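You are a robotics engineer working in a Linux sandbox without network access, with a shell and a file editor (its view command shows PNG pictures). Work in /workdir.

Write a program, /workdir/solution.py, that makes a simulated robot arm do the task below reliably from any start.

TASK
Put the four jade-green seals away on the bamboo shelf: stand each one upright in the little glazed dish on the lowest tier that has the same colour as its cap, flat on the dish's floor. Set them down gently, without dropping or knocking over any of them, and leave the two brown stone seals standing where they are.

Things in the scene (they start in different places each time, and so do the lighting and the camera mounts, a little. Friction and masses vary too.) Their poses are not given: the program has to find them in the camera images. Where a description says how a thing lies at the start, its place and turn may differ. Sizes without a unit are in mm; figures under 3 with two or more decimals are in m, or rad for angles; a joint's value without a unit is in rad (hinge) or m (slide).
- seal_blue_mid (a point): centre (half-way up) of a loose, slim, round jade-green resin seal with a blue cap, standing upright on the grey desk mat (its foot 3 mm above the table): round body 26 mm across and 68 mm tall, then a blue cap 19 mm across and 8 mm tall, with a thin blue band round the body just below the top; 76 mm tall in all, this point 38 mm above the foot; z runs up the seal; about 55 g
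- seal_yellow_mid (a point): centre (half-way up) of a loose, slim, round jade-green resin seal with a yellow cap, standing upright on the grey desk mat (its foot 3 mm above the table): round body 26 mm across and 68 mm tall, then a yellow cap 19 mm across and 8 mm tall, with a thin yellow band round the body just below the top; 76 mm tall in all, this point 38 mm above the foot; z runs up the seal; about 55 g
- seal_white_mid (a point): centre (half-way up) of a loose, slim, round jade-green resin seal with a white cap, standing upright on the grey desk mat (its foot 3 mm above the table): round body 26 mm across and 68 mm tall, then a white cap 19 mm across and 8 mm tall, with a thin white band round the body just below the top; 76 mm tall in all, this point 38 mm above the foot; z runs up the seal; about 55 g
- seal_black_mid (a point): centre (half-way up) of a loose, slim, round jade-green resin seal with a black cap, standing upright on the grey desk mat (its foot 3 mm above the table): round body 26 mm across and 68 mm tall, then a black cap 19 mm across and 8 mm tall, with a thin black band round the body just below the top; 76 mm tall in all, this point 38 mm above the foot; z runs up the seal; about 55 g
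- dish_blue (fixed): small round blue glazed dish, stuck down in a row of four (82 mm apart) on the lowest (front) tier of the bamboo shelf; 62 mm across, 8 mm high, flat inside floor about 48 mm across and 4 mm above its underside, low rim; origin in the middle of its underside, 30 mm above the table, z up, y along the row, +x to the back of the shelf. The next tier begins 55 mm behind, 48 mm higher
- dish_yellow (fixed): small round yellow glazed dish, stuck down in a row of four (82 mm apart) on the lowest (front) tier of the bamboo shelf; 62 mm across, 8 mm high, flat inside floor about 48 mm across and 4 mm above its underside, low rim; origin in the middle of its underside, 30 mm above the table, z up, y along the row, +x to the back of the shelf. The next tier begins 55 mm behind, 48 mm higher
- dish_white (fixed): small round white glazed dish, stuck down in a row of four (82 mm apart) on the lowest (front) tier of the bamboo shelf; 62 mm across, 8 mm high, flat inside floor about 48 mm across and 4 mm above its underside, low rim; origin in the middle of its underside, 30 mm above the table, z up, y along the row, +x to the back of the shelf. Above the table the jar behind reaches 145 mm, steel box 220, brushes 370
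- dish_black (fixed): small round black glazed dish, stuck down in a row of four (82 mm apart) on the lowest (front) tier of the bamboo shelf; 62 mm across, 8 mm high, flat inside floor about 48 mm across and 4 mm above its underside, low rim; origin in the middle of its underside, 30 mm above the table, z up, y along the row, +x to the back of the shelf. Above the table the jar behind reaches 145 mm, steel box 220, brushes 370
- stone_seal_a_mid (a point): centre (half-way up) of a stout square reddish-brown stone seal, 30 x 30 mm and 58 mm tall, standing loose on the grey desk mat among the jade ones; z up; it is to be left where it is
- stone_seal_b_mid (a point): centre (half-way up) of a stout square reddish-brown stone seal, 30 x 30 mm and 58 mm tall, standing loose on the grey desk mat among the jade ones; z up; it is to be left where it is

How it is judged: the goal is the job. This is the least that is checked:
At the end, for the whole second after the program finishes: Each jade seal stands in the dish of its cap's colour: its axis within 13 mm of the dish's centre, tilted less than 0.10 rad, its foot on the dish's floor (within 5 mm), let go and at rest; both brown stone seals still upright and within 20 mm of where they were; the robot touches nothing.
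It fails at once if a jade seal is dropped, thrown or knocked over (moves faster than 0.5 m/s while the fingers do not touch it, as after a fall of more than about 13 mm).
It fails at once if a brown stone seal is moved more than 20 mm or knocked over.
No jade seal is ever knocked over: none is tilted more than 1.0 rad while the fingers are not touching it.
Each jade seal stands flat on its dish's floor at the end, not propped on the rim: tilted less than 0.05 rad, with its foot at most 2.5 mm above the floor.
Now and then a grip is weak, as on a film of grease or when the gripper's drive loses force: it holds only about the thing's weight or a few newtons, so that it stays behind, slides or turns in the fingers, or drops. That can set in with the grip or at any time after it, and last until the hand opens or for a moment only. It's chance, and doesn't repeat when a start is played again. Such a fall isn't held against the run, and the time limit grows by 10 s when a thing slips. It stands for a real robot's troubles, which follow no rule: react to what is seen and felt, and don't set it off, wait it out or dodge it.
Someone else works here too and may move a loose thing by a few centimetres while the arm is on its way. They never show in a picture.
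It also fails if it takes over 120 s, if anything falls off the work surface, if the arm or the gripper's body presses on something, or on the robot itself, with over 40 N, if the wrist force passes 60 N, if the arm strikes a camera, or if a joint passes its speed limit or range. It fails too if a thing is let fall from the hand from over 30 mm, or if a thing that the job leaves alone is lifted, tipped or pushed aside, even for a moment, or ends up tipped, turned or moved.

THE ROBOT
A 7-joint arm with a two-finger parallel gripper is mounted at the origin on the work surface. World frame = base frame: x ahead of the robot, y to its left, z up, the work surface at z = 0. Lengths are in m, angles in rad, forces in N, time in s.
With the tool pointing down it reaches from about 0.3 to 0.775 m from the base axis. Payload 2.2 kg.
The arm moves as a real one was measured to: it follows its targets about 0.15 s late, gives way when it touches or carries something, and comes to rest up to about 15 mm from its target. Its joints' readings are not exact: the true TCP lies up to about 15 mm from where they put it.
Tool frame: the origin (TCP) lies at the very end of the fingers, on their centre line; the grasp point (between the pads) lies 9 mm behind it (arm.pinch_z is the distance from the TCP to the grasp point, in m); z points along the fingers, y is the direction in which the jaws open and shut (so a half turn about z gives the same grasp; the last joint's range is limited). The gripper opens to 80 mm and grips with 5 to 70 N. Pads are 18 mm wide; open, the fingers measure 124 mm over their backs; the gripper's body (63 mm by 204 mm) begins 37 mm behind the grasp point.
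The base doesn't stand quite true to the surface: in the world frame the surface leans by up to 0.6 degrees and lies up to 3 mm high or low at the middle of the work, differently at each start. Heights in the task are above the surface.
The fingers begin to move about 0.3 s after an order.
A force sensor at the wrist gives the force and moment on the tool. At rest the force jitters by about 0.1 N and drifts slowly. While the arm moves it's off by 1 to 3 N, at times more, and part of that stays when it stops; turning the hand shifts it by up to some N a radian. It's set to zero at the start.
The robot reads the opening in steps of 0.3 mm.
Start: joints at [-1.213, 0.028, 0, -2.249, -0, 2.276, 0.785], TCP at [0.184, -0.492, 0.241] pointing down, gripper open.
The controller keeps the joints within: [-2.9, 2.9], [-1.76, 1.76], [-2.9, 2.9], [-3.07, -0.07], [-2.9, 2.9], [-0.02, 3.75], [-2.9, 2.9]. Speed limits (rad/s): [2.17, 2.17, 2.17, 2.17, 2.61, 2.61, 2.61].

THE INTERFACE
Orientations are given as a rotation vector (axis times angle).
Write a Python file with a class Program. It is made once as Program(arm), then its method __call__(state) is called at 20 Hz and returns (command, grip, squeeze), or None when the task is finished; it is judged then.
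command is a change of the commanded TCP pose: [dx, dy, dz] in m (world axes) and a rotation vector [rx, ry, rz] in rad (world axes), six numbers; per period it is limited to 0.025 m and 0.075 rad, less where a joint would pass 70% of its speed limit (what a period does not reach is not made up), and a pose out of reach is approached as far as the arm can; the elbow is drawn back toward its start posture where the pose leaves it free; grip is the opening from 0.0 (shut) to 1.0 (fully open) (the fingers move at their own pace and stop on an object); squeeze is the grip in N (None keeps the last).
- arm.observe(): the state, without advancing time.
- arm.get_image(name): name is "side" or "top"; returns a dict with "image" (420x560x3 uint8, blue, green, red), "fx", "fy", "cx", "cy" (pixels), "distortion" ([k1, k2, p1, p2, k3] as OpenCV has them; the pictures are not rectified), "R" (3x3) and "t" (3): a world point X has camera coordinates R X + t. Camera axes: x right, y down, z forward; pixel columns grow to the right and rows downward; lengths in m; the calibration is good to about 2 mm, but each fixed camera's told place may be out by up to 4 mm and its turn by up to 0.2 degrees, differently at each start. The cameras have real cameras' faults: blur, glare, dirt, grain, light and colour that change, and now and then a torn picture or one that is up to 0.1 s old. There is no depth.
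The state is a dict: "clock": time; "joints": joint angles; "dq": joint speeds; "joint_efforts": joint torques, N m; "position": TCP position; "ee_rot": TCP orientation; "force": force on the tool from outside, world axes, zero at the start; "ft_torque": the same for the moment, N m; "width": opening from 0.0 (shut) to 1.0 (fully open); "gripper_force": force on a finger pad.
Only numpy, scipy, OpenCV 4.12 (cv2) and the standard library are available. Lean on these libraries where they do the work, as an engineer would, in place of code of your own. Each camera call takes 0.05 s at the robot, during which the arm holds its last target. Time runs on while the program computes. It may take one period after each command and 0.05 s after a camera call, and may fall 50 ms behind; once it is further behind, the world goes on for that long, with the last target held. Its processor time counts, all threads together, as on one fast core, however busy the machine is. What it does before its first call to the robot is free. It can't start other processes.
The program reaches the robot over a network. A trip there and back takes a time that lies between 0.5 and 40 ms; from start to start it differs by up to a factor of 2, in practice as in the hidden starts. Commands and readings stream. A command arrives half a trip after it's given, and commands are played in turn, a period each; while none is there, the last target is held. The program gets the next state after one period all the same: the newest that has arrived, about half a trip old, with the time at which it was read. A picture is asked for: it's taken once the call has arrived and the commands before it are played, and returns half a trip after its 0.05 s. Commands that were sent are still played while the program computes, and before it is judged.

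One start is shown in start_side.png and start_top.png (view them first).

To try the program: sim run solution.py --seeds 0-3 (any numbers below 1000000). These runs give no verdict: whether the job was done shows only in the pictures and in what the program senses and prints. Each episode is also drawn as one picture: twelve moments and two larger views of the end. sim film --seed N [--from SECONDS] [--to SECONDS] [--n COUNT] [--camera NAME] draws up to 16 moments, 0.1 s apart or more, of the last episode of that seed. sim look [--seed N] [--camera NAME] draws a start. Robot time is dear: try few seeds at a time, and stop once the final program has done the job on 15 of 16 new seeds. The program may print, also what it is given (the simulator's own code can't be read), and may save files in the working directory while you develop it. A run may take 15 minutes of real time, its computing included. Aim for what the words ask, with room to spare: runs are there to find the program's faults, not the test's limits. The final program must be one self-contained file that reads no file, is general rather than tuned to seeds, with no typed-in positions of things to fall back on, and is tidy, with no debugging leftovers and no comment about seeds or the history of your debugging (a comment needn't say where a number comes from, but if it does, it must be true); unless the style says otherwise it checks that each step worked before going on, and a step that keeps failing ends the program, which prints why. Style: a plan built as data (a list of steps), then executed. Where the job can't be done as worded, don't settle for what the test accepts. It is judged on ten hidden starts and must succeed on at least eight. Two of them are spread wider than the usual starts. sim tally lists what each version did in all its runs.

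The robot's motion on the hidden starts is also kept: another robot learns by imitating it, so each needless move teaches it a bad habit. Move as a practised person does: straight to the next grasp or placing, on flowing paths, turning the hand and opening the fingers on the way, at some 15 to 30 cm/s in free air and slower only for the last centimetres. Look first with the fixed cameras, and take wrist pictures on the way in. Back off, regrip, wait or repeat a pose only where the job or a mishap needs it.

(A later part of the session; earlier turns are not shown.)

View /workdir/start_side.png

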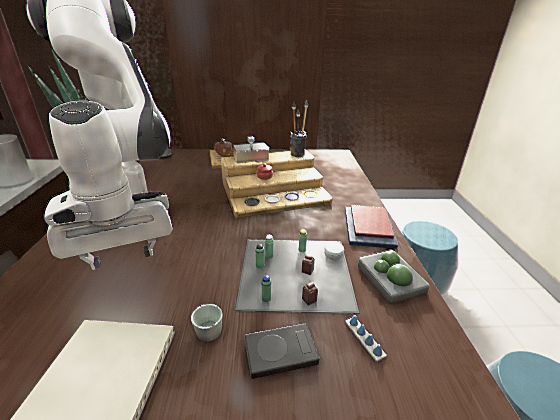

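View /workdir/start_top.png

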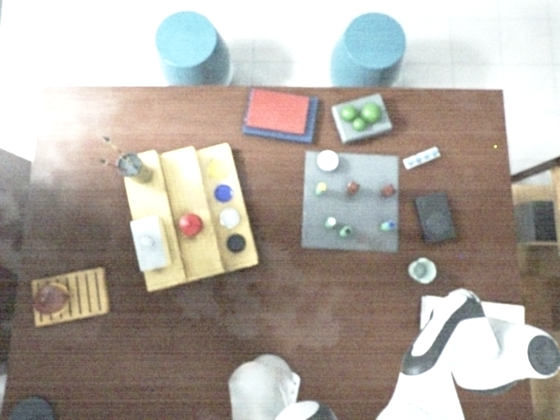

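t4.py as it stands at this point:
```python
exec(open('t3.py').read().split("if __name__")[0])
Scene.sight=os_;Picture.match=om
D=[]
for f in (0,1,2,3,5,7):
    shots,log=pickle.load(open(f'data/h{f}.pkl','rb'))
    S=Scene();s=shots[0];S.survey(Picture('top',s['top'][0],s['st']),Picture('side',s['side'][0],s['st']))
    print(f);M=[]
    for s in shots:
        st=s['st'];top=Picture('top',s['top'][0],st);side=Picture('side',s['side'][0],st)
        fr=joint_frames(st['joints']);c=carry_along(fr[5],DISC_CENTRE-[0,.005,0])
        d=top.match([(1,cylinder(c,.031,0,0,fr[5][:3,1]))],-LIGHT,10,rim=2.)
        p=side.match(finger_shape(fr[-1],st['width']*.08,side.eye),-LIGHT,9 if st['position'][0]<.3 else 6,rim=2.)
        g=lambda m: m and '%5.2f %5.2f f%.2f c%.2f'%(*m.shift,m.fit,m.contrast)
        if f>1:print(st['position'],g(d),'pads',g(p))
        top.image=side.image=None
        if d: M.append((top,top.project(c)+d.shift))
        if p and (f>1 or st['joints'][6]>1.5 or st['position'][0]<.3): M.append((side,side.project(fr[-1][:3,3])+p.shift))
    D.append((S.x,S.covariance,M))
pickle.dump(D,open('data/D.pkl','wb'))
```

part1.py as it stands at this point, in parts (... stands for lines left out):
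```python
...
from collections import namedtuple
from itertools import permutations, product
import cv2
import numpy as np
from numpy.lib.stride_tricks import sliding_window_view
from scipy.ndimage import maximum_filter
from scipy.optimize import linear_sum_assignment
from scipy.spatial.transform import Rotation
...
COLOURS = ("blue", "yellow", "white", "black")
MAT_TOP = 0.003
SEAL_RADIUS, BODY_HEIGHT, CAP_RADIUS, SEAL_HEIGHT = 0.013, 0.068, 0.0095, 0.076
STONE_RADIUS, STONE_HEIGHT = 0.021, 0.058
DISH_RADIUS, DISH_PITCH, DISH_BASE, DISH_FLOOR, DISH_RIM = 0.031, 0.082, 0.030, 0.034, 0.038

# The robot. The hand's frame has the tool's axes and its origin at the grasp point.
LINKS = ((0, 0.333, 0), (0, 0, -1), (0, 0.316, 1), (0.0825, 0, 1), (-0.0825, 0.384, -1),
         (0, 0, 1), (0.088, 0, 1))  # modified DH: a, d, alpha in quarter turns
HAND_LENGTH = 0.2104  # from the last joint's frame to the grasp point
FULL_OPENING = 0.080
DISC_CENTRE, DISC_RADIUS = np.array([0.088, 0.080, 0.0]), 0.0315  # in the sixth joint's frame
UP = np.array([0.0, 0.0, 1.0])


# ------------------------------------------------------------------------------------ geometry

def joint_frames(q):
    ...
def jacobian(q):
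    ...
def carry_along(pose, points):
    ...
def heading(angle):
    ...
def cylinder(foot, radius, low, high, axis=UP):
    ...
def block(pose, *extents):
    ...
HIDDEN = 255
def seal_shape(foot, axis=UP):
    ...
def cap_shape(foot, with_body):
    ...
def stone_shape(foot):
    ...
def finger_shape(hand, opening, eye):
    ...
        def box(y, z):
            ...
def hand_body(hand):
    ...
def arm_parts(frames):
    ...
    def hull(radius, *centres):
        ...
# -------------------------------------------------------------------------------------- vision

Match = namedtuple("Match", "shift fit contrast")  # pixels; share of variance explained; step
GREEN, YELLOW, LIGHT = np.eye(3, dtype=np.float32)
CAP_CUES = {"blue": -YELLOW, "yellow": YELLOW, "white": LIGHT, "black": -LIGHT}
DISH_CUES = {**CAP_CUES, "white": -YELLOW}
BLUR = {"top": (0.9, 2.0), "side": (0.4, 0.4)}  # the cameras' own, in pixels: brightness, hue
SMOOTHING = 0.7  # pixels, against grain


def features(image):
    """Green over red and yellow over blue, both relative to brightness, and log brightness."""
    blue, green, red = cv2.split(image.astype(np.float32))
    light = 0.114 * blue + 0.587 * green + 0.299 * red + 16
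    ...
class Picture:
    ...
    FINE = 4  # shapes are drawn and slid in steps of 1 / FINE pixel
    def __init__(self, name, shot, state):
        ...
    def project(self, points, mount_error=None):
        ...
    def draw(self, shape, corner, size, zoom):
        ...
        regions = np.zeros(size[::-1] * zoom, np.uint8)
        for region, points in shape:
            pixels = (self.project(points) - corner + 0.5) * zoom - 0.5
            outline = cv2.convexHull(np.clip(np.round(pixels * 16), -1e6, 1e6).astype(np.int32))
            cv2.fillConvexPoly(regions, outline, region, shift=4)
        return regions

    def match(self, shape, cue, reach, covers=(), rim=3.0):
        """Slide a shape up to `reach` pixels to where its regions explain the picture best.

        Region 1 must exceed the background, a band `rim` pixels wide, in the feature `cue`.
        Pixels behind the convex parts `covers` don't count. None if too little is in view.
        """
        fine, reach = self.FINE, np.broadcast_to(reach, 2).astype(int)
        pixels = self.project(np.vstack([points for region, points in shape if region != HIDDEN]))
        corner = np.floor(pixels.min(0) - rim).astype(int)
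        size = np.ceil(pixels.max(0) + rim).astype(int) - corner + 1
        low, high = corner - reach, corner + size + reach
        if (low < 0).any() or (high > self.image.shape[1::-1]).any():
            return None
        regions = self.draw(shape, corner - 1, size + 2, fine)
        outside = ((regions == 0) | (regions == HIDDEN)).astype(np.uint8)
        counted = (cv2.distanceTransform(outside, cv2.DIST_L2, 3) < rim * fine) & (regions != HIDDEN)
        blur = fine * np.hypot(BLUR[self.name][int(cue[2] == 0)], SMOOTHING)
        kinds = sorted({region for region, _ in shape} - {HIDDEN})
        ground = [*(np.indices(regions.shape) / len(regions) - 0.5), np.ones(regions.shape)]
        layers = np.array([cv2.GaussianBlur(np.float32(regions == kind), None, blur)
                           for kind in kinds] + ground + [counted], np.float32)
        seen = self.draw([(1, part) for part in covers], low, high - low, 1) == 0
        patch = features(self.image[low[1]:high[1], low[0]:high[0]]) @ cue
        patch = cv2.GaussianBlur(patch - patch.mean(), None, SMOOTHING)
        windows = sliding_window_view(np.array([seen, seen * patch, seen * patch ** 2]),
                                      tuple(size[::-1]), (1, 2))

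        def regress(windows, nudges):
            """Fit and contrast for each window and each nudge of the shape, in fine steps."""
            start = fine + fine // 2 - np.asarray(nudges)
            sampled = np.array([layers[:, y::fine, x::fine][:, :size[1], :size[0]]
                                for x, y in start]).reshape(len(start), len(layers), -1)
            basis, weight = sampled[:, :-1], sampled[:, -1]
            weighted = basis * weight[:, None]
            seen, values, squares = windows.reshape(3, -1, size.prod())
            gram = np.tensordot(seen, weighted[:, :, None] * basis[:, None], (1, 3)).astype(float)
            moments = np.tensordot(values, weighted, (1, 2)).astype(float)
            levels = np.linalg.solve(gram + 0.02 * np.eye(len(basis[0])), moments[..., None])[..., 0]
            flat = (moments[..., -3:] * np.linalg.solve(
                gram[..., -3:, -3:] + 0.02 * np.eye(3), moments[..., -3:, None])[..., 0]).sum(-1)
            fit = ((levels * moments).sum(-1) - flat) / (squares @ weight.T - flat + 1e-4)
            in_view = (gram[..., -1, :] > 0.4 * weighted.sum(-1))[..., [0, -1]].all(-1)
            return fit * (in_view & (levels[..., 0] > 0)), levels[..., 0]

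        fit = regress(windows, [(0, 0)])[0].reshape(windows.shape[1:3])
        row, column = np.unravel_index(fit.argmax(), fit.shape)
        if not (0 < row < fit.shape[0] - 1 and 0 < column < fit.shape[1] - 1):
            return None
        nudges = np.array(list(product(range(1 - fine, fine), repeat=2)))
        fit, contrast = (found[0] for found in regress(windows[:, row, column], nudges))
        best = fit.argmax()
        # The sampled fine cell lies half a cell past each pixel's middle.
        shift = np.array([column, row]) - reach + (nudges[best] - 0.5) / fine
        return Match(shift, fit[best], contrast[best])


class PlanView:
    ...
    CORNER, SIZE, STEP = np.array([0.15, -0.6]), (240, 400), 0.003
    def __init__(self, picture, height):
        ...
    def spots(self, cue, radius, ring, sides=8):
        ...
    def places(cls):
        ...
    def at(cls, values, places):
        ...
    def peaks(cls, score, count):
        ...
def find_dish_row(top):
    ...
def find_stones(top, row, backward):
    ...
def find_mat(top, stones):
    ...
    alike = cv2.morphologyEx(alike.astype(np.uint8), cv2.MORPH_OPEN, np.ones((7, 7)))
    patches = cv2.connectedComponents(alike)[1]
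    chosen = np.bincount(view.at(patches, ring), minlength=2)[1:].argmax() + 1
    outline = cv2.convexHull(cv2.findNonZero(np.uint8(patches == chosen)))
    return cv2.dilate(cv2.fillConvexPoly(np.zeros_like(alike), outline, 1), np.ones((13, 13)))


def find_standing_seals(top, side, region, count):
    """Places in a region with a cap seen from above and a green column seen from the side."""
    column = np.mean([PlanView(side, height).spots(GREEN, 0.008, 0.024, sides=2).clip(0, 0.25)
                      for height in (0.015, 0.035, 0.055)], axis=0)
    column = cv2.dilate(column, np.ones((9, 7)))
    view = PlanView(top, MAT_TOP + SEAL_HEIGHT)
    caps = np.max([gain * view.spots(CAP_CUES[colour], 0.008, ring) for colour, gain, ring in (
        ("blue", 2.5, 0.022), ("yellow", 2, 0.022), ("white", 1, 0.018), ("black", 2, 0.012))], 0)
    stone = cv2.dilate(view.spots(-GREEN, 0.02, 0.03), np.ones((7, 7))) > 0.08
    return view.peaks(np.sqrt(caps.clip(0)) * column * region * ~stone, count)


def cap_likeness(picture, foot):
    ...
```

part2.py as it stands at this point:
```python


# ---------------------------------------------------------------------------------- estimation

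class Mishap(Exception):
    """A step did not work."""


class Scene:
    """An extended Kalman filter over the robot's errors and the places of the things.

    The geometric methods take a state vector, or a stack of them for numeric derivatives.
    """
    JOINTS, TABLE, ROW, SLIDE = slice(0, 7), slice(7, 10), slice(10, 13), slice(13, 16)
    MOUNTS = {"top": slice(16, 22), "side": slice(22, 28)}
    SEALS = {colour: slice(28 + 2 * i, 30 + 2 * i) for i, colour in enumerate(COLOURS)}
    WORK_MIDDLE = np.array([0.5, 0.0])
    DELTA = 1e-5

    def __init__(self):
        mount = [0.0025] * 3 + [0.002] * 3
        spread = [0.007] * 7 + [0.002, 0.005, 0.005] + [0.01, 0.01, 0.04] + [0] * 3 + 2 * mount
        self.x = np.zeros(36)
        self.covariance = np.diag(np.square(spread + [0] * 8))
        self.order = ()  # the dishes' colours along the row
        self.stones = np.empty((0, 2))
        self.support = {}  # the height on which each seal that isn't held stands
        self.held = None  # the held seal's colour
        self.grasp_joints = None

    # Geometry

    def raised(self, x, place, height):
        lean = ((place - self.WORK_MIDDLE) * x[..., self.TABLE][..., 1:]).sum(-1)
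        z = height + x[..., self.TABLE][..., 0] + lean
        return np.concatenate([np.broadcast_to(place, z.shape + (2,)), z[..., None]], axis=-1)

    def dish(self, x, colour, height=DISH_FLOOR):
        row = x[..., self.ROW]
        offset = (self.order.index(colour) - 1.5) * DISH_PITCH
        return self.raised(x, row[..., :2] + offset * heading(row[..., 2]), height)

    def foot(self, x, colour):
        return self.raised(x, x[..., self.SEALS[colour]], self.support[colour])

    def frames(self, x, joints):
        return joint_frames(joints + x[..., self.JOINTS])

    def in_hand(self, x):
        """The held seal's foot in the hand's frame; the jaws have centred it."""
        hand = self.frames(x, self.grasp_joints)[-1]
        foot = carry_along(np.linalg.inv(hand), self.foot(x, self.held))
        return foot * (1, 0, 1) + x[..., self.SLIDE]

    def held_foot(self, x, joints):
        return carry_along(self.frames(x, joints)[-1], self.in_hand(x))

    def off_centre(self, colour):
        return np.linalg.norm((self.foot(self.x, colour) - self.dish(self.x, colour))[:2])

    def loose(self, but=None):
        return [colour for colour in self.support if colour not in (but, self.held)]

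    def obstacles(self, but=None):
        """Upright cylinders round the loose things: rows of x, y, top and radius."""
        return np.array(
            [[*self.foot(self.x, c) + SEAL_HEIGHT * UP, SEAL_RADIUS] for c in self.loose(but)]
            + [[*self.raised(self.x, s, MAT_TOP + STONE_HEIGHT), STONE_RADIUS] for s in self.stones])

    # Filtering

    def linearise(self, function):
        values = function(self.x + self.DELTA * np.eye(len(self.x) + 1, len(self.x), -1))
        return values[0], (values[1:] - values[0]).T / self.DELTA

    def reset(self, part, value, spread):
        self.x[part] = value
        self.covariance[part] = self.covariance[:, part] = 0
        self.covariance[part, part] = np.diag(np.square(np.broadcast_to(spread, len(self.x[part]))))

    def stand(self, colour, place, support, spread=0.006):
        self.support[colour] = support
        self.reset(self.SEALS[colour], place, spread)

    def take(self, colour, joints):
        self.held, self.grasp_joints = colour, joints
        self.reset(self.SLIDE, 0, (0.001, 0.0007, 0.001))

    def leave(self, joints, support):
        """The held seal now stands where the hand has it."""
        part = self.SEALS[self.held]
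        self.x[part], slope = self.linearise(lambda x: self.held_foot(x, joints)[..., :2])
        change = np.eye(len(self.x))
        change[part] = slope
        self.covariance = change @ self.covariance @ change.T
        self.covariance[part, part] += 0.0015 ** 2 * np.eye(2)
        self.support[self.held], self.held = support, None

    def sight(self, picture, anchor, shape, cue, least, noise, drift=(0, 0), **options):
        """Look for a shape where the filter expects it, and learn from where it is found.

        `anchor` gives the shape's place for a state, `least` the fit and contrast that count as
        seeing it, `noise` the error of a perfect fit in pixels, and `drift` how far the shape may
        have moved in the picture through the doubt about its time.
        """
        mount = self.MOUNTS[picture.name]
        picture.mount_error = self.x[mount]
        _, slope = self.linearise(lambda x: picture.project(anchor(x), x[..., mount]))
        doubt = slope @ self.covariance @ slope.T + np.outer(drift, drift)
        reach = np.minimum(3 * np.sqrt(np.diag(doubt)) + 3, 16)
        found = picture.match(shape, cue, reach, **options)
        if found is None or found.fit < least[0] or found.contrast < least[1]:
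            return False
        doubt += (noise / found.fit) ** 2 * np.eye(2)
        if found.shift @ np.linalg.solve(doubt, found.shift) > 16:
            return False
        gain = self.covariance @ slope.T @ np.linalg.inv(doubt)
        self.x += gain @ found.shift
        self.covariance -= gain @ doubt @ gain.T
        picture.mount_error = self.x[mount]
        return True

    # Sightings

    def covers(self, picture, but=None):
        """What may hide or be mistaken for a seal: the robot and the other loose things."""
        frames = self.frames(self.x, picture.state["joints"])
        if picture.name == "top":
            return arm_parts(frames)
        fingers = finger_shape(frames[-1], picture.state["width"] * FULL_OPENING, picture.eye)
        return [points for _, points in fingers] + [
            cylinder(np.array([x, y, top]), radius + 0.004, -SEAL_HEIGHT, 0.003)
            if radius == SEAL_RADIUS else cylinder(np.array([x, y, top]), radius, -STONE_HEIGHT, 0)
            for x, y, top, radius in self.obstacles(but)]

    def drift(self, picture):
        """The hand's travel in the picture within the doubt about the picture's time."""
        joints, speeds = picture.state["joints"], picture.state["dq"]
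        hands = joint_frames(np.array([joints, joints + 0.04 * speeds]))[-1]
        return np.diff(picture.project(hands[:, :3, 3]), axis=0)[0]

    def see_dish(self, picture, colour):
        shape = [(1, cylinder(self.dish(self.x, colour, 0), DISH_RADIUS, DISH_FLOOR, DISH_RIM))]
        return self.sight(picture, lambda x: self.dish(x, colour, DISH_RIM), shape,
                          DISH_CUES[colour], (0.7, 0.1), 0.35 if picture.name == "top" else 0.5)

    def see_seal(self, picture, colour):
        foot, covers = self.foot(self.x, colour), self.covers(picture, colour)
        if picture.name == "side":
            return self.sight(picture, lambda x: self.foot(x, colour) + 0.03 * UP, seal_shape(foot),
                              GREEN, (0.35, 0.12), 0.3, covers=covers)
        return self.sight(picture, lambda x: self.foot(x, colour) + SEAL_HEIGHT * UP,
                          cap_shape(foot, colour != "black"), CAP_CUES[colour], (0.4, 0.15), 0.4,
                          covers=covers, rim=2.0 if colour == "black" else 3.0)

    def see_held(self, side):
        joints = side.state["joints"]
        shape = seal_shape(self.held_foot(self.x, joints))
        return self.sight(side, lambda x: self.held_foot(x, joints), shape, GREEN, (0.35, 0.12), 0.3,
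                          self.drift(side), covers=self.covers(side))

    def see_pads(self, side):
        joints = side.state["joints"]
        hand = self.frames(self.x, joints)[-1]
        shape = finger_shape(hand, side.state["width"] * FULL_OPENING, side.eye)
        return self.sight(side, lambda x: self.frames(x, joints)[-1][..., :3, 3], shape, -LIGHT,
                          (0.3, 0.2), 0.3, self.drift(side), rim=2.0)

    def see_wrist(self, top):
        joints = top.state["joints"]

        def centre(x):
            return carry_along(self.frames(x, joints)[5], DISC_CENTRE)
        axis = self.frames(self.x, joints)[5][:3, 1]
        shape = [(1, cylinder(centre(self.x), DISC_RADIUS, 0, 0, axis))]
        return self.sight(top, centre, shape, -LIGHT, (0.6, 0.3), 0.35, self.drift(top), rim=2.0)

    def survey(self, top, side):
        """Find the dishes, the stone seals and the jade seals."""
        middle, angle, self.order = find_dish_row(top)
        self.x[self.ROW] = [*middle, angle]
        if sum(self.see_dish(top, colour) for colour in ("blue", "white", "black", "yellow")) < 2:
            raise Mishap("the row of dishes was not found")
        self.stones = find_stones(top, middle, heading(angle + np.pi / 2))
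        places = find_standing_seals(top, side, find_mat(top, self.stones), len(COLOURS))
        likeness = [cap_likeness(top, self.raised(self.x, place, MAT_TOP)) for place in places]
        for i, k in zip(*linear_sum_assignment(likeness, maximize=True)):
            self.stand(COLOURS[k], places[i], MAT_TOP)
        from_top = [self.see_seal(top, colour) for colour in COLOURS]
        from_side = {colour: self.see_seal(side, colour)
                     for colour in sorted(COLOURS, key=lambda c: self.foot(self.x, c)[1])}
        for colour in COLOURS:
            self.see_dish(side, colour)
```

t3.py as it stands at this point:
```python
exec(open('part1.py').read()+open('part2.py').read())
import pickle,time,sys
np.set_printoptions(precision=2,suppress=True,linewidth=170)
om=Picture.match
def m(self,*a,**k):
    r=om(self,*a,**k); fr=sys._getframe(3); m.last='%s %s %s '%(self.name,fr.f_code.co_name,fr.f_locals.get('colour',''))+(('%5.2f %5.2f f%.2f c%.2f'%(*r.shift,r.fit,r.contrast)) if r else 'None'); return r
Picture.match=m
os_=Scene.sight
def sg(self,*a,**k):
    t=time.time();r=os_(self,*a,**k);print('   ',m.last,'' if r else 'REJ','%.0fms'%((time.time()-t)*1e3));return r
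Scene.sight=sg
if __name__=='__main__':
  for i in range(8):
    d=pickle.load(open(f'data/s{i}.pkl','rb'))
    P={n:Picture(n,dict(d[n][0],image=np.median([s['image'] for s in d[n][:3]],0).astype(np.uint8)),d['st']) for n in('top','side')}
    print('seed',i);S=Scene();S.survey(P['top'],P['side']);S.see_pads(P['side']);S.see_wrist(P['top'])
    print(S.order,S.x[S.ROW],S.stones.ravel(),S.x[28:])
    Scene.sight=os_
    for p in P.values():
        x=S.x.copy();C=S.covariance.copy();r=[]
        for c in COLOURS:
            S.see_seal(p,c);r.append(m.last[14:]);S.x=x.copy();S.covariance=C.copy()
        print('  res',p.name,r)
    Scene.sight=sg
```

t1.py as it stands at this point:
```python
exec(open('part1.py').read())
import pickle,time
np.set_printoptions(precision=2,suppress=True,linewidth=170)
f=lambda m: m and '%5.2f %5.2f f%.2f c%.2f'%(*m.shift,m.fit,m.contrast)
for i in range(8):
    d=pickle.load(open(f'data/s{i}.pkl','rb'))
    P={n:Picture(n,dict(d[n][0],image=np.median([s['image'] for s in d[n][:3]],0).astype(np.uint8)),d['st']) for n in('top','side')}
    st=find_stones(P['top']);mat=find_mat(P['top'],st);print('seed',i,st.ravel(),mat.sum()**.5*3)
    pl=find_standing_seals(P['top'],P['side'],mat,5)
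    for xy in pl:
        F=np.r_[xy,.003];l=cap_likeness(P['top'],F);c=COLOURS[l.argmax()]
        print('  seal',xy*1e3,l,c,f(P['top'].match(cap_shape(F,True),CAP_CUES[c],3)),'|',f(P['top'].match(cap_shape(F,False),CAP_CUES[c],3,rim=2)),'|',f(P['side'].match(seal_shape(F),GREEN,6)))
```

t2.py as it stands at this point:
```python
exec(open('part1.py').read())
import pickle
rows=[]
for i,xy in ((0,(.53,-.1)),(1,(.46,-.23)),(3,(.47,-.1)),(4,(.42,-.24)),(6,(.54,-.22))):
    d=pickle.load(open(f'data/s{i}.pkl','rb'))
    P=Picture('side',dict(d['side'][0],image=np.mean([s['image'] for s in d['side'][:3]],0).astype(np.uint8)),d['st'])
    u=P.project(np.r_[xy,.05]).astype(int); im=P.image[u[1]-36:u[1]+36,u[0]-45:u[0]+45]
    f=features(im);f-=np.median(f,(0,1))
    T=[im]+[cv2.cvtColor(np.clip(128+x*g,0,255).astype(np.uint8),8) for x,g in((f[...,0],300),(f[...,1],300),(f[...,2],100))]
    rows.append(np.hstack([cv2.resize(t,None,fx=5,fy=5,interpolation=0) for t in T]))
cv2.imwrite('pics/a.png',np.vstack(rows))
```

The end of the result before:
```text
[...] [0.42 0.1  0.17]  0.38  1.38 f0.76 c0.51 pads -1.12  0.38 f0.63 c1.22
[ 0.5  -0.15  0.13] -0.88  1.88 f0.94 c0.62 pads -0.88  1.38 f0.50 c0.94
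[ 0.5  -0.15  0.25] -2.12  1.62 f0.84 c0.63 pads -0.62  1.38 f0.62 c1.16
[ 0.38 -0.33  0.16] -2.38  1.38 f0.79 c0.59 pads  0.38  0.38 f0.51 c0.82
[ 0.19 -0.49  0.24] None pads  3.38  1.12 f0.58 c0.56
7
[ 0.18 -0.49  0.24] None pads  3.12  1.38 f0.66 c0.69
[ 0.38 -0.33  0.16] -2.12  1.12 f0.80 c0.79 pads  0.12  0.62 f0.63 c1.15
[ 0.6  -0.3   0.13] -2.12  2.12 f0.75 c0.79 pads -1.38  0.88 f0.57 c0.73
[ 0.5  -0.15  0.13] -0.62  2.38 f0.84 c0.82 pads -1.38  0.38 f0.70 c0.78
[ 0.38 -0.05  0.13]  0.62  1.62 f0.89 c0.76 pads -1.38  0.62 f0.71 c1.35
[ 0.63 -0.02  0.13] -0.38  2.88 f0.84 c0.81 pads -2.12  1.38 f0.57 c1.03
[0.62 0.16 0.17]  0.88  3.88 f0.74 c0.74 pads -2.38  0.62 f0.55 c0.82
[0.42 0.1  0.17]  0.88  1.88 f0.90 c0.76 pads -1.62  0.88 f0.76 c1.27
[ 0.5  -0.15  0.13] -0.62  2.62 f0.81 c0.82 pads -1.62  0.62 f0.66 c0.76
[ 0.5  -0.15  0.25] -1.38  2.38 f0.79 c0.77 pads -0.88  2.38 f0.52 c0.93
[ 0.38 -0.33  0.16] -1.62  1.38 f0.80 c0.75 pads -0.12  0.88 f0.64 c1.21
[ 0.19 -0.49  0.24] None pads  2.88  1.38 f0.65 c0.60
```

```bash
cd /workdir; cat > t5.py <<'E'
exec(open('part1.py').read()+open('part2.py').read())
import pickle
from scipy.optimize import least_squares
np.set_printoptions(precision=2,suppress=True,linewidth=170)
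D=pickle.load(open('data/D.pkl','rb'))
def fit(name,pri):
    pri=np.array(pri,float)+1e-9;ng=len(pri)
    def res(z,show=False):
        g=z[:ng]*pri;r=[z];out={'top':[],'side':[]}
        for k,(x0,C,M) in enumerate(D):
            e=z[ng+19*k:ng+19*k+19];dq=e[:7]*.005+g[6:13];m=x0[16:28]+np.linalg.cholesky(C[16:28,16:28])@e[7:]
            Q=np.array([p.state['joints'] for p,_ in M]);tau=np.array([p.state['joint_efforts'] for p,_ in M])
            fr=joint_frames(Q+dq+g[13:20]*tau/30+g[20:27]*(Q-[0,.2,0,-2.2,0,2.4,1.5]))
            dc=carry_along(fr[5],DISC_CENTRE+g[:3]);pc=carry_along(fr[7],g[3:6])
            for i,(p,u) in enumerate(M):
                out[p.name].append(u-(p.project(dc[i],m[:6]) if p.name=='top' else p.project(pc[i],m[6:])))
            if show:print('    dq',dq*1e3,'tcp',(fr[7][4,:3,3]-joint_frames(Q[4])[7][:3,3])*1e3)
        if show:print('  rms',[np.sqrt(np.mean(np.square(v),0)) for v in out.values()],'\n  disc',g[:3]*1e3,'pad',g[3:6]*1e3,'dq',g[6:13]*1e3,'sag',g[13:20]*1e3,'gain',g[20:27]*1e3)
        return np.concatenate(r+[np.ravel(v)/.3 for v in out.values()])
    s=least_squares(res,np.zeros(ng+19*len(D)),max_nfev=4);print(name,s.cost);res(s.x,True)
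b=[.002,.02,.002,0,0,.002]
fit('base',b+[0]*21)
fit('mean',b+[.02]*7+[0]*14)
fit('sag',b+[0]*7+[.02]*7+[0]*7)
fit('all',b+[.02]*21)
E
OMP_NUM_THREADS=1 python3 t5.py
```

```text
base 139.4796649074242
    dq [ 4.71  6.17  4.77 -0.94  0.8   0.03 -0.  ] tcp [-0.08  5.52 -3.67]
    dq [ 5.76  0.86  5.86 -4.08  0.42  0.77 -0.  ] tcp [-0.08  6.73 -1.94]
    dq [ 5.46  4.6   6.31 -0.85  2.91 -1.83  0.  ] tcp [ 2.25  8.09 -3.28]
    dq [ 4.77  3.54  4.72 -2.36  2.36 -1.85  0.  ] tcp [ 1.18  6.9  -3.29]
    dq [ 3.96  4.52  3.35 -4.05  1.12 -1.84  0.  ] tcp [-0.28  5.98 -4.72]
    dq [ 4.36  4.23  4.23 -5.04  2.4   0.48  0.  ] tcp [ 0.29  6.83 -4.69]
  rms [array([0.26, 0.26]), array([0.24, 0.41])] 
  disc [ -0.52 -11.39   3.09] pad [-0.  0.  4.] dq [ 0. -0. -0.  0.  0. -0. -0.] sag [-0. -0.  0. -0. -0. -0.  0.] gain [-0. -0.  0. -0.  0.  0.  0.]
mean 96.52948313686898
    dq [ 3.25 13.07  4.88 -1.31 17.59  7.88 -0.  ] tcp [ 0.14  5.7  -6.87]
    dq [ 3.57  7.28  6.41 -4.5  15.81  8.35 -0.  ] tcp [ 0.1   6.7  -4.91]
    dq [ 4.13  7.95  6.45 -3.28 18.06  4.64 -0.  ] tcp [ 2.24  8.94 -5.9 ]
    dq [ 4.37  9.3   4.7  -2.12 16.33  4.23 -0.  ] tcp [ 1.83  7.85 -6.43]
    dq [ 3.94  9.4   2.71 -3.79 15.89  3.12 -0.  ] tcp [ 0.25  6.85 -7.41]
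    dq [ 4.32  9.31  4.38 -4.59 16.44  6.88 -0.  ] tcp [ 1.34  7.95 -7.26]
  rms [array([0.22, 0.18]), array([0.16, 0.37])] 
  disc [  0.49 -10.65   1.33] pad [0.  0.  2.1] dq [ 3.89  9.29  4.87 -3.23 16.51  5.79 -0.  ] sag [-0. -0. -0. -0.  0.  0. -0.] gain [-0. -0. -0. -0. -0.  0. -0.]
sag 109.38030128242337
    dq [ 4.53  4.37  4.96  2.22  1.29  1.98 -0.  ] tcp [-0.58  5.86 -5.48]
    dq [ 5.41 -1.36  6.03 -0.98  0.51  2.6   0.  ] tcp [-0.57  6.99 -3.56]
    dq [ 4.72  1.1   7.35  1.37  3.35 -0.67 -0.  ] tcp [ 1.43  9.18 -5.87]
    dq [ 4.42  0.79  5.62  0.65  2.23 -0.76 -0.  ] tcp [ 0.57  8.02 -6.05]
    dq [ 3.74  1.58  4.06 -0.92  1.1  -0.9  -0.  ] tcp [-0.87  7.05 -7.32]
    dq [ 4.31  1.29  5.24 -1.84  2.41  2.05 -0.  ] tcp [-0.03  8.07 -7.2 ]
  rms [array([0.22, 0.21]), array([0.17, 0.39])] 
  disc [-0.77 -9.6   3.4 ] pad [ 0.   -0.    3.05] dq [-0.  0.  0. -0. -0.  0.  0.] sag [ 9.72 -4.03 -0.61 -6.16  8.71  1.82  0.  ] gain [ 0. -0.  0.  0. -0. -0.  0.]
all 87.30087007638227
    dq [ 0.28  6.74  7.17  2.24 17.83  8.55 -0.  ] tcp [ 0.12  5.72 -6.49]
    dq [ 0.43  0.98  8.8  -0.82 15.81  8.96  0.  ] tcp [ 0.11  6.72 -4.52]
    dq [ 1.07  0.67  8.82 -1.15 19.07  5.54  0.  ] tcp [ 1.66  9.56 -5.73]
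    dq [ 1.29  2.2   7.14  0.11 17.26  4.93 -0.  ] tcp [ 1.25  8.5  -6.34]
    dq [ 0.93  2.27  5.07 -1.39 16.86  3.63 -0.  ] tcp [-0.3   7.49 -7.24]
    dq [ 1.44  2.14  6.63 -2.27 17.26  7.63  0.  ] tcp [ 0.78  8.53 -7.1 ]
  rms [array([0.18, 0.17]), array([0.14, 0.37])] 
  disc [ 0.07 -9.    0.94] pad [ 0.   -0.    2.29] dq [ 0.9   2.48  7.2  -0.54 17.17  6.47  0.  ] sag [10.36 -4.63  0.85 -6.32 21.05 -2.7  -0.  ] gain [-0.86 -5.05 -0.31 -2.09  7.29 -2.84 -0.  ]
```

```bash
cd /workdir; python3 - <<'E'
s=open('part1.py').read()
s=s.replace("np.array([0.088, 0.080, 0.0]), 0.0315","np.array([0.088, 0.070, 0.0]), 0.031")
s=s.replace("FULL_OPENING = 0.080\n","JOINT_OFFSETS = 1e-3 * np.array([4, 9, 5, -3, 16, 6, 0])  # true minus read, mean of camera fits\nFULL_OPENING = 0.080\n")
open('part1.py','w').write(s)
s=open('part2.py').read()
s=s.replace("[0.007] * 7","[0.004] * 7").replace("        self.x = np.zeros(36)\n","        self.x = np.zeros(36)\n        self.x[self.JOINTS] = JOINT_OFFSETS\n")
open('part2.py','w').write(s)
E
cat > t6.py <<'E'
exec(open('t3.py').read().split("if __name__")[0])
Scene.sight=os_;Picture.match=om
g=lambda m: ('%5.2f %5.2f f%.2f c%.2f'%(*m.shift,m.fit,m.contrast)) if m else 'None'.ljust(23)
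T=[]
for i in range(32):
    d=pickle.load(open(f'data/s{i}.pkl','rb'))
    top,side=[Picture(n,dict(d[n][0],image=np.median([s['image'] for s in d[n][:3]],0).astype(np.uint8)),d['st']) for n in('top','side')]
    S=Scene();o=Scene.see_seal
    Scene.see_seal=lambda s,p,c: False if (c=='black' and p.name=='top') else o(s,p,c)
    S.survey(top,side);Scene.see_seal=o
    F=S.foot(S.x,'black')
    lk=np.array([cap_likeness(top,S.foot(S.x,c)) for c in COLOURS]);ls=np.array([cap_likeness(side,S.foot(S.x,c)) for c in COLOURS])
    mg=lambda l:np.trace(l)-max(sum(l[k,p[k]] for k in range(4)) for p in list(permutations(range(4)))[1:])
    print(i,g(top.match(cap_shape(F,False),-LIGHT,3,rim=2.)),'|',g(top.match(cap_shape(F,True),-LIGHT,3,rim=.7)),'|',g(top.match([(1,cap_shape(F,True)[0][1]),(2,cap_shape(F,True)[1][1])],GREEN,3,rim=4)),'margin %.2f %.2f'%(mg(lk),mg(ls)),
      'gap %.0f'%(1e3*min(np.linalg.norm(a[:2]-b[:2]) for a,b in permutations(S.obstacles(),2))),S.x[S.ROW],S.see_pads(side))
    im=cv2.resize(top.image,None,fx=2,fy=2)
    col=dict(blue=(255,0,0),yellow=(0,220,255),white=(255,255,255),black=(0,0,0))
    for c in COLOURS:
        for X,r in((S.foot(S.x,c)+.076*UP,14),(S.dish(S.x,c),26)): cv2.circle(im,tuple((top.project(X)*2+.5).round().astype(int)),r,col[c],2)
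    for s in S.stones: cv2.circle(im,tuple((top.project(np.r_[s,.04])*2).astype(int)),16,(0,0,255),2)
    T.append(cv2.resize(im[230:600,280:880],None,fx=.8,fy=.8,interpolation=3))
cv2.imwrite('pics/a.png',np.vstack([np.hstack(T[k:k+4]) for k in range(0,32,4)]))
E
OMP_NUM_THREADS=1 python3 t6.py
```

View /workdir/pics/a.png

```text
0  0.62  0.12 f0.76 c0.38 |  0.88 -0.38 f0.84 c0.25 | -0.38  0.62 f0.98 c0.14 margin 0.20 0.10 gap 98 [0.54 0.21 0.24] True
1  0.12  0.88 f0.62 c0.37 |  0.62  0.12 f0.53 c0.37 | None                    margin 0.13 0.45 gap 62 [0.53 0.23 0.61] True
2  1.12  1.12 f0.77 c0.40 |  1.12  0.88 f0.85 c0.29 |  0.62  1.38 f0.94 c0.14 margin 0.23 0.07 gap 83 [0.51 0.23 0.26] True
3  1.38 -0.38 f0.64 c0.34 |  2.12 -0.38 f0.67 c0.28 |  1.12  1.38 f0.96 c0.10 margin 0.25 -0.44 gap 61 [0.53 0.26 0.47] True
4  1.88 -0.62 f0.67 c0.37 |  2.38 -0.88 f0.83 c0.21 |  1.88  0.38 f0.98 c0.15 margin 0.24 0.27 gap 84 [0.53 0.22 0.26] True
5  2.12  0.62 f0.81 c0.40 |  1.88  0.12 f0.77 c0.41 |  1.38  0.12 f0.96 c0.13 margin 0.09 0.39 gap 98 [0.56 0.19 0.33] True
6 None                    |  2.38 -0.62 f0.92 c0.36 |  1.12  0.88 f0.97 c0.20 margin 0.24 0.44 gap 59 [0.5  0.3  0.39] True
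7  1.12  0.62 f0.77 c0.36 |  1.38  0.38 f0.88 c0.22 | -0.38  0.62 f0.98 c0.14 margin 0.23 0.04 gap 69 [0.52 0.18 0.32] True
8  0.12  0.38 f0.79 c0.39 |  0.62  0.12 f0.78 c0.37 | -0.38  0.12 f0.98 c0.11 margin 0.19 0.19 gap 100 [0.47 0.28 0.54] True
9 -0.12  0.38 f0.85 c0.38 |  0.12  0.62 f0.92 c0.25 | None                    margin 0.09 0.41 gap 95 [0.48 0.29 0.54] True
10  1.38  0.12 f0.80 c0.44 |  1.38 -0.38 f0.90 c0.30 |  0.38  1.62 f0.97 c0.14 margin 0.17 0.06 gap 77 [0.57 0.15 0.29] True
11  0.88  0.38 f0.68 c0.18 |  0.88 -0.12 f0.83 c0.17 | None                    margin 0.04 0.05 gap 99 [0.54 0.23 0.25] True
12  1.88  1.38 f0.69 c0.35 |  1.88  1.12 f0.70 c0.43 |  1.62 -1.38 f0.98 c0.16 margin 0.17 0.34 gap 74 [0.54 0.25 0.31] True
13  2.12  0.38 f0.68 c0.33 |  1.88 -0.12 f0.76 c0.23 |  1.12  0.88 f0.94 c0.14 margin 0.24 0.40 gap 64 [0.55 0.19 0.34] True
14  1.62 -0.12 f0.73 c0.45 |  1.12 -0.38 f0.73 c0.33 |  1.12 -0.12 f0.96 c0.20 margin 0.23 0.39 gap 62 [0.54 0.24 0.58] True
15  1.62  0.88 f0.78 c0.33 |  1.38  0.38 f0.78 c0.27 |  1.12  1.12 f0.97 c0.13 margin 0.19 0.19 gap 59 [0.5  0.22 0.25] True
16  1.88  0.12 f0.66 c0.41 |  1.12  0.12 f0.64 c0.36 |  1.12 -0.38 f0.95 c0.20 margin 0.26 0.21 gap 61 [0.47 0.28 0.36] True
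17 -0.62  0.12 f0.81 c0.37 | -0.38 -0.12 f0.92 c0.21 | -1.12  0.88 f0.97 c0.19 margin 0.18 0.46 gap 72 [0.47 0.28 0.38] True
18  0.62  0.12 f0.71 c0.38 |  0.38 -0.12 f0.70 c0.34 |  0.38  0.62 f0.95 c0.15 margin 0.04 0.43 gap 96 [0.55 0.19 0.26] True
19  1.62  0.62 f0.68 c0.34 |  1.38  0.38 f0.67 c0.31 |  0.62 -0.62 f0.98 c0.12 margin 0.22 0.00 gap 94 [0.56 0.19 0.26] True
20  1.12  0.88 f0.89 c0.33 |  1.38  0.62 f0.90 c0.25 |  0.12  0.38 f0.99 c0.13 margin 0.11 0.38 gap 85 [0.51 0.2  0.44] True
21  0.12  0.38 f0.69 c0.43 | -0.12  0.12 f0.80 c0.27 | -0.62  0.38 f0.98 c0.20 margin 0.23 0.24 gap 72 [0.47 0.27 0.26] True
22 None                    | None                    | -1.38  0.88 f0.96 c0.16 margin -0.50 -0.98 gap 61 [0.47 0.3  0.49] True
23  0.12  0.38 f0.73 c0.40 |  0.12  0.12 f0.87 c0.27 | -0.38  0.12 f0.96 c0.20 margin 0.23 0.13 gap 60 [0.54 0.25 0.28] True
24 -0.38  0.12 f0.86 c0.47 | -0.12 -0.12 f0.95 c0.29 | -1.88  0.38 f0.96 c0.22 margin 0.25 0.27 gap 63 [0.53 0.13 0.43] True
25  2.12  0.88 f0.82 c0.43 |  2.12  0.38 f0.82 c0.41 |  1.38 -0.12 f0.97 c0.19 margin 0.22 0.34 gap 75 [0.5  0.23 0.38] True
26  1.38  0.38 f0.74 c0.49 |  1.12  0.12 f0.85 c0.26 | -0.12  0.62 f0.96 c0.18 margin 0.18 0.04 gap 60 [0.51 0.25 0.51] True
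27  0.62 -0.38 f0.91 c0.42 |  0.88 -0.62 f0.92 c0.37 | None                    margin 0.22 0.45 gap 87 [0.57 0.13 0.36] True
28  0.38 -0.38 f0.81 c0.35 |  0.62 -0.88 f0.91 c0.25 |  0.12 -0.12 f0.97 c0.17 margin 0.23 0.61 gap 67 [0.5  0.27 0.24] True
29  2.12 -0.12 f0.71 c0.43 |  2.38 -0.12 f0.87 c0.24 |  1.12  1.12 f0.97 c0.15 margin 0.26 -0.05 gap 73 [0.5  0.24 0.34] True
30  0.88  1.12 f0.71 c0.41 |  1.38  0.38 f0.70 c0.38 |  0.38  1.88 f0.95 c0.11 margin 0.23 0.55 gap 59 [0.51 0.27 0.47] True
31 -0.62  0.38 f0.76 c0.36 | -0.38 -0.12 f0.84 c0.29 | -0.12  1.38 f0.93 c0.12 margin 0.24 0.03 gap 84 [0.46 0.28 0.43] True
```

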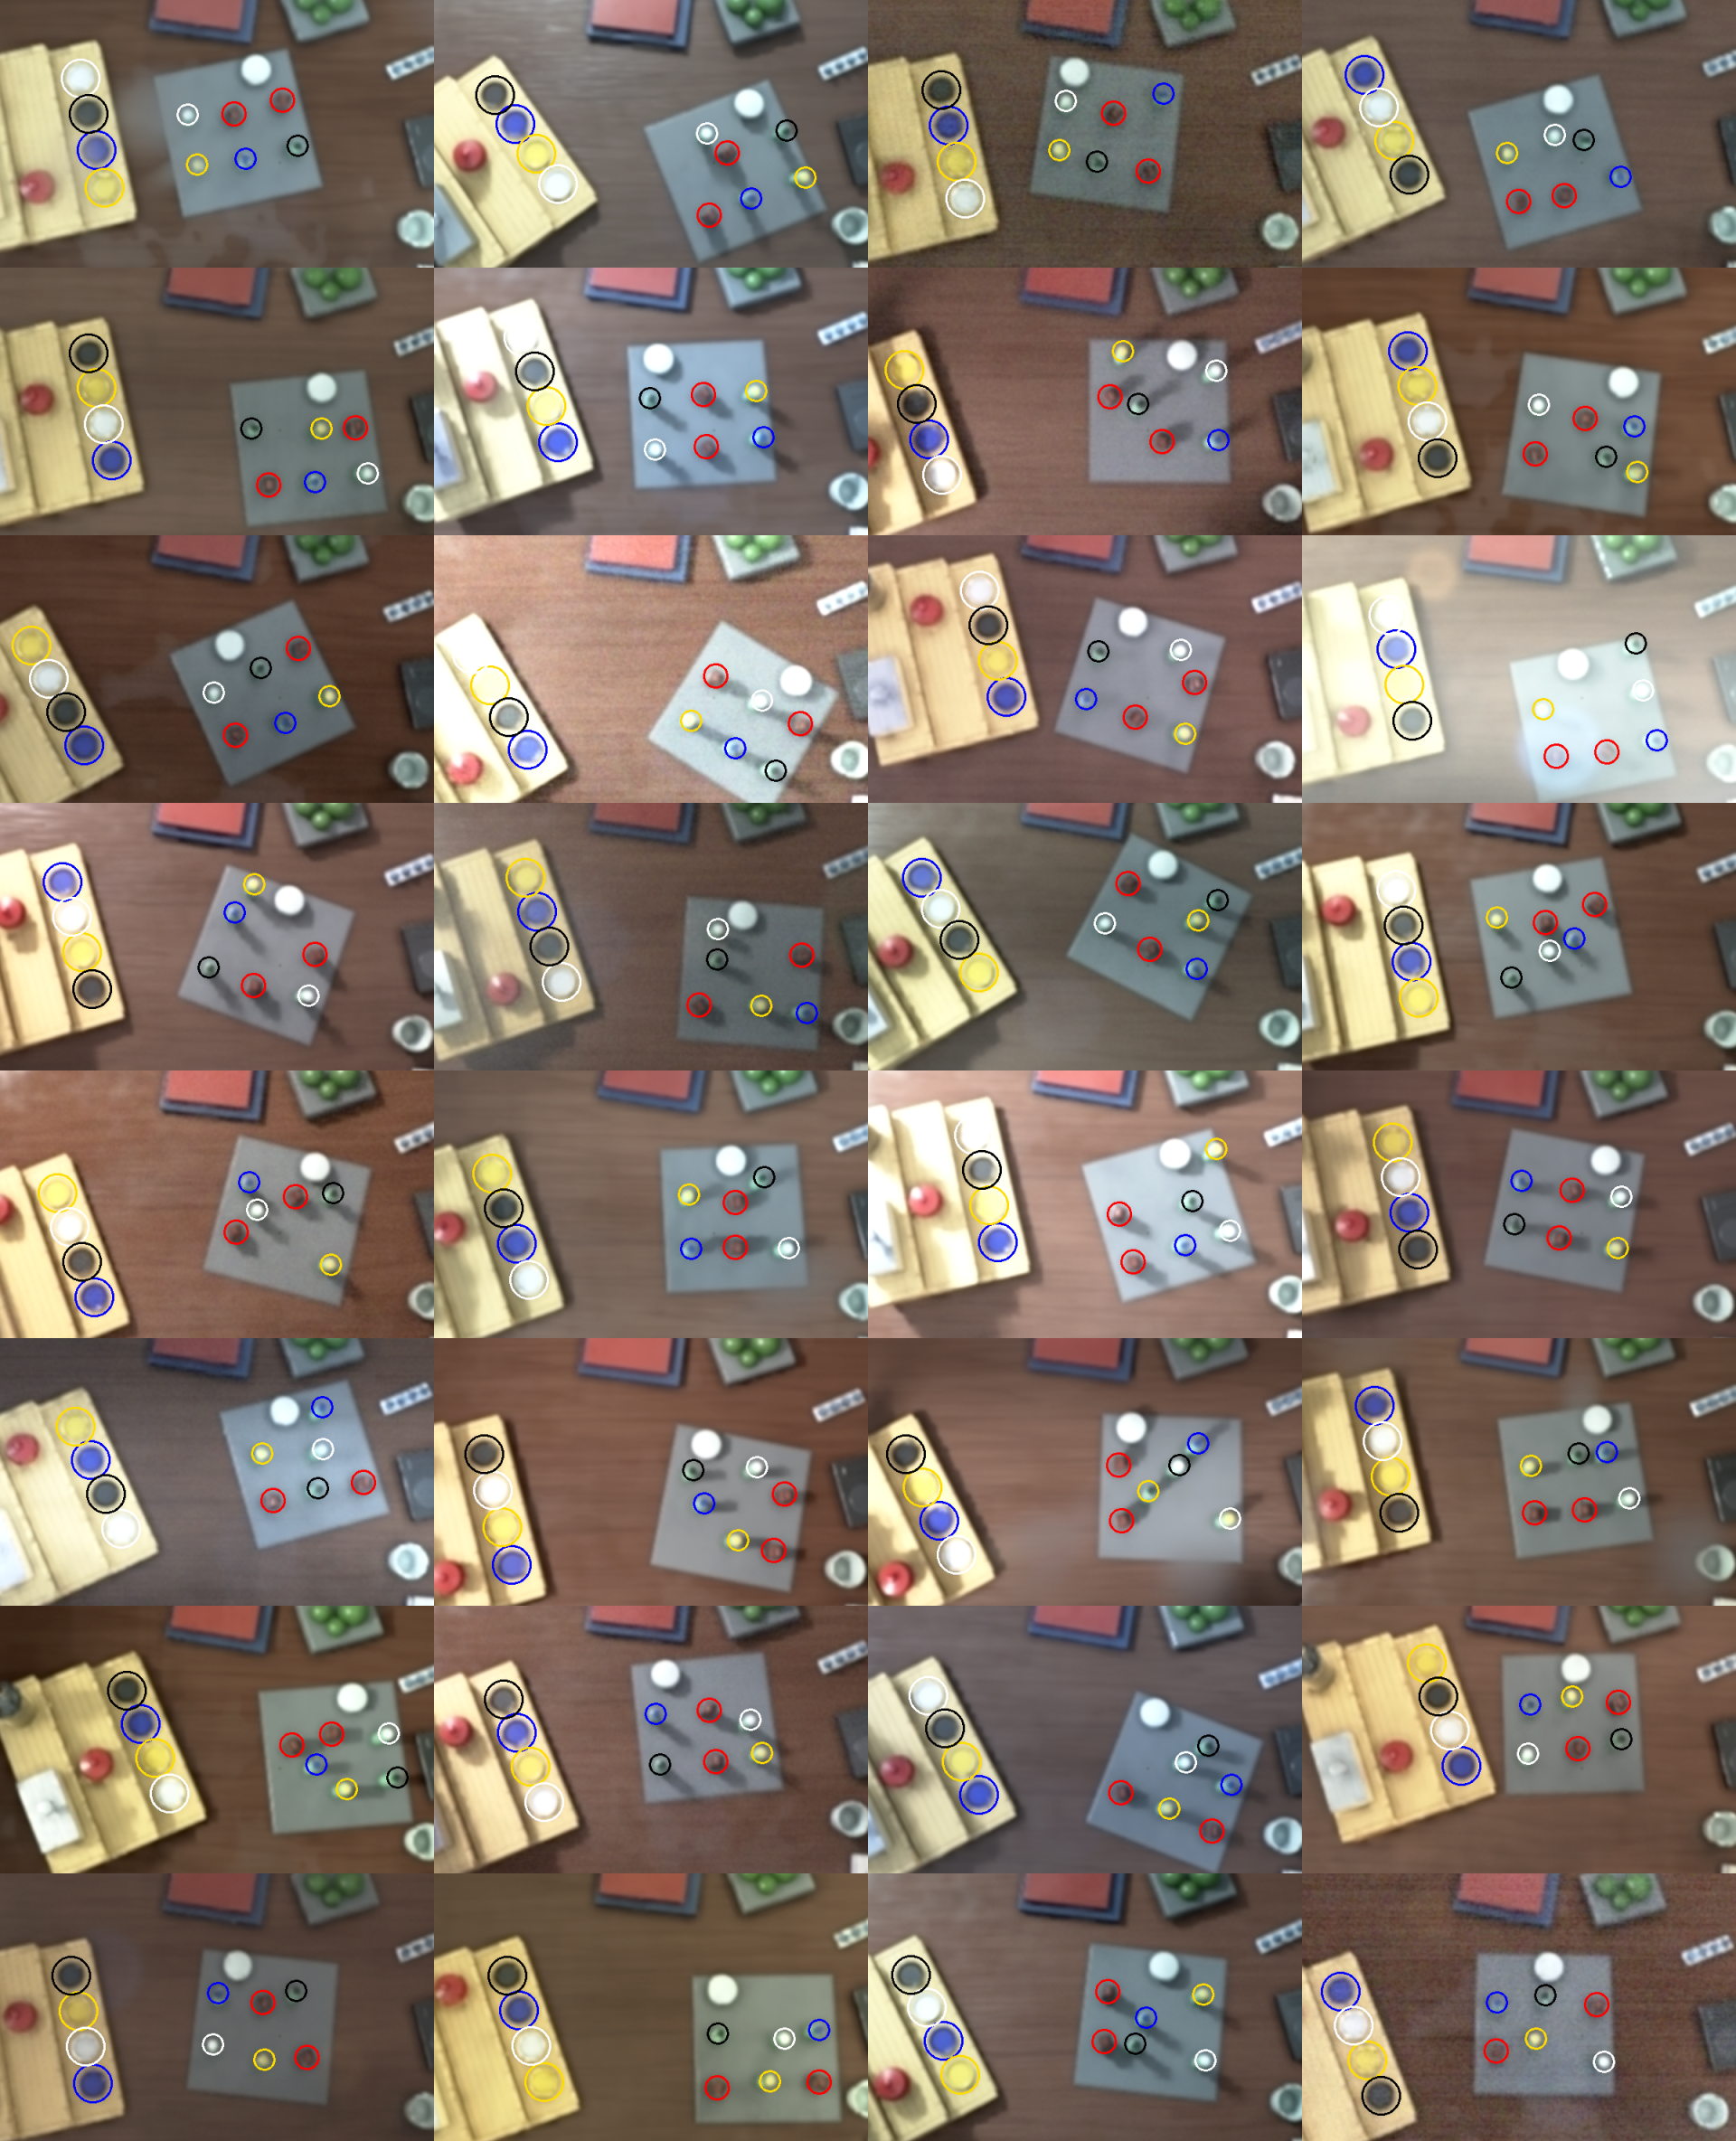

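```bash
cd /workdir; python3 - <<'E'
s=open('part1.py').read()
i=s.index('def find_standing_seals')
s=s[:i]+'''def find_standing_seals(top, side, region):
    """The place of each colour's seal: a cap seen from above on a green column seen from the side."""
    column = np.mean([PlanView(side, height).spots(GREEN, 0.008, 0.024, sides=2).clip(0, 0.25)
                      for height in (0.015, 0.035, 0.055)], axis=0)
    column = cv2.dilate(column, np.ones((9, 7)))
    view = PlanView(top, MAT_TOP + SEAL_HEIGHT)
    caps = np.array([gain * view.spots(CAP_CUES[colour], 0.008, ring) for colour, gain, ring in zip(
        COLOURS, (2.5, 2, 1, 2), (0.022, 0.022, 0.018, 0.012))])
    stone = cv2.dilate(view.spots(-GREEN, 0.02, 0.03), np.ones((7, 7))) > 0.08
    candidates = view.peaks(np.sqrt(caps.max(0).clip(0)) * column * region * ~stone, len(COLOURS))
    nearby = view.STEP * np.array(list(product(range(-4, 5), repeat=2)))
    places, likeness = [], []
    for candidate in candidates:
        scores = np.array([view.at(cap, candidate + nearby) for cap in caps])
        places.append(candidate + nearby[scores.argmax(1)])
        others = [cylinder(np.r_[other, 0], SEAL_RADIUS, 0, SEAL_HEIGHT)
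                  for other in candidates if other[1] < candidate[1]]
        hue = cap_hue(side, np.r_[candidate, MAT_TOP], others)
        likeness.append(scores.max(1) + 0.5 * hue * np.array([-1, 1, 0, 0]))
    return {COLOURS[k]: places[i][k] for i, k in zip(*linear_sum_assignment(likeness, maximize=True))}


def cap_hue(side, foot, covers):
    """How much yellower than its body the cap of the seal near `foot` is; 0 if it isn't seen."""
    found = side.match(seal_shape(foot), GREEN, 6, covers, span=JADE_SPAN)
    if found is None:
        return 0.0
    cap, body = (features(cv2.getRectSubPix(side.image, (3, 3), tuple(pixel))) @ YELLOW for pixel in
                 side.project(foot + np.outer((0.074, 0.04), UP)) + found.shift)
    return np.clip(np.median(cap) - np.median(body), -0.6, 0.6)
'''
s=s.replace("covers=(), rim=3.0):","covers=(), rim=3.0, span=None):")
s=s.replace('''        patch = cv2.GaussianBlur(patch - patch.mean(), None, SMOOTHING)
''','''        patch = cv2.GaussianBlur(patch, None, SMOOTHING)
        if span is not None:
            highest = np.max(cv2.blur(patch, (3, 5)), where=seen, initial=patch.min())
            patch = patch.clip(highest - span)
        patch -= patch.mean()
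''')
s=s.replace("SMOOTHING = 0.7","JADE_SPAN = 0.25  # all that is this much less green than jade counts as the same background\nSMOOTHING = 0.7")
open('part1.py','w').write(s)
s=open('part2.py').read()
i=s.index("        places = find_standing");j=s.index("        from_top")
s=s[:i]+'''        for colour, place in find_standing_seals(top, side, find_mat(top, self.stones)).items():
            self.stand(colour, place, MAT_TOP, 0.004)
'''+s[j:]
s=s.replace("GREEN, (0.35, 0.12), 0.3, covers=covers)","GREEN, (0.35, 0.1), 0.3, covers=covers, span=JADE_SPAN)").replace("covers=self.covers(side))","covers=self.covers(side), span=JADE_SPAN)")
open('part2.py','w').write(s)
E
cat > t7.py <<'E'
exec(open('t3.py').read().split("if __name__")[0])
Scene.sight=os_;Picture.match=om
R={};ol=linear_sum_assignment;MG=[]
def linear_sum_assignment(l,maximize):
    v=sorted(sum(l[k][p[k]] for k in range(4)) for p in permutations(range(4)));MG.append(v[-1]-v[-2]);return ol(l,maximize=True)
for i in range(32):
    d=pickle.load(open(f'data/s{i}.pkl','rb'))
    top,side=[Picture(n,dict(d[n][0],image=np.median([s['image'] for s in d[n][:3]],0).astype(np.uint8)),d['st']) for n in('top','side')]
    S=Scene();S.survey(top,side)
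    if i==22:print(S.x[28:])
    for name,cue,span in(('plain',GREEN,None),('.25',GREEN,.25),('.32',GREEN,.32),('.18',GREEN,.18),('mix',GREEN+.6*YELLOW,None),('mix.3',GREEN+.3*YELLOW,.3)):
        r=[]
        for c in COLOURS:
            F=S.foot(S.x,c);t=top.match(cap_shape(F,c!='black'),CAP_CUES[c],3,rim=2. if c=='black' else 3.)
            if t is None: r.append([np.nan]*4);continue
            F=F+np.array([-t.shift[1],-t.shift[0],0])*.003
            m_=side.match(seal_shape(F),cue,4,S.covers(side,c),span=span)
            r.append([*m_.shift,m_.fit,m_.contrast] if m_ else [np.nan]*4)
        r=np.array(r);r[:,:2]-=np.nanmean(r[:,:2],0);R.setdefault(name,[]).append(r)
print(np.array(MG))
for k,v in R.items():
    v=np.array(v);print(k,'nan',np.isnan(v[...,0]).sum(),'mean',np.nanmean(v[...,:2],0).ravel(),'std',np.nanstd(v[...,:2],0).ravel(),np.nanstd(v[...,:2],(0,1)),'min',np.nanmin(v[...,2:],(0,1)),'max',np.nanmax(abs(v[...,:2]),(0,1)))
E
OMP_NUM_THREADS=1 python3 t7.py
```

```text
[ 0.58 -0.27  0.43 -0.32  0.47 -0.15  0.55 -0.25]
[0.6  0.5  0.66 0.57 0.74 0.4  0.75 0.68 0.48 0.43 0.51 0.18 0.57 0.83 0.82 0.71 0.86 0.61 0.1  0.62 0.46 0.47 0.36 0.65 0.58 0.73 0.63 0.68 0.89 0.75 0.79 0.81]
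plain nan 4 mean [ 0.12 -0.13  0.    0.26 -0.4   0.32  0.25 -0.43] std [0.29 0.48 0.48 0.39 0.47 0.4  0.39 0.45] [0.48 0.53] min [0.65 0.1 ] max [2.   1.38]
.25 nan 4 mean [ 0.11 -0.26 -0.    0.33 -0.4   0.37  0.28 -0.42] std [0.29 0.39 0.48 0.28 0.44 0.34 0.41 0.41] [0.48 0.5 ] min [0.5 0.1] max [2.  1.5]
.32 nan 4 mean [ 0.12 -0.06  0.01  0.27 -0.39  0.28  0.25 -0.48] std [0.29 0.61 0.47 0.39 0.46 0.36 0.41 0.4 ] [0.48 0.55] min [0.64 0.1 ] max [2. 2.]
.18 nan 4 mean [ 0.09 -0.27 -0.01  0.35 -0.37  0.43  0.27 -0.49] std [0.32 0.48 0.51 0.28 0.44 0.4  0.42 0.56] [0.49 0.6 ] min [0.34 0.09] max [2.06 1.62]
mix nan 4 mean [ 0.1   0.07 -0.01  0.1  -0.37  0.29  0.27 -0.45] std [0.23 0.34 0.49 0.4  0.45 0.31 0.38 0.37] [0.46 0.45] min [0.62 0.11] max [2.   1.08]
mix.3 nan 4 mean [ 0.11  0.01  0.01  0.12 -0.38  0.32  0.25 -0.45] std [0.27 0.35 0.49 0.34 0.45 0.33 0.39 0.43] [0.47 0.46] min [0.63 0.08] max [2.   1.25]
```

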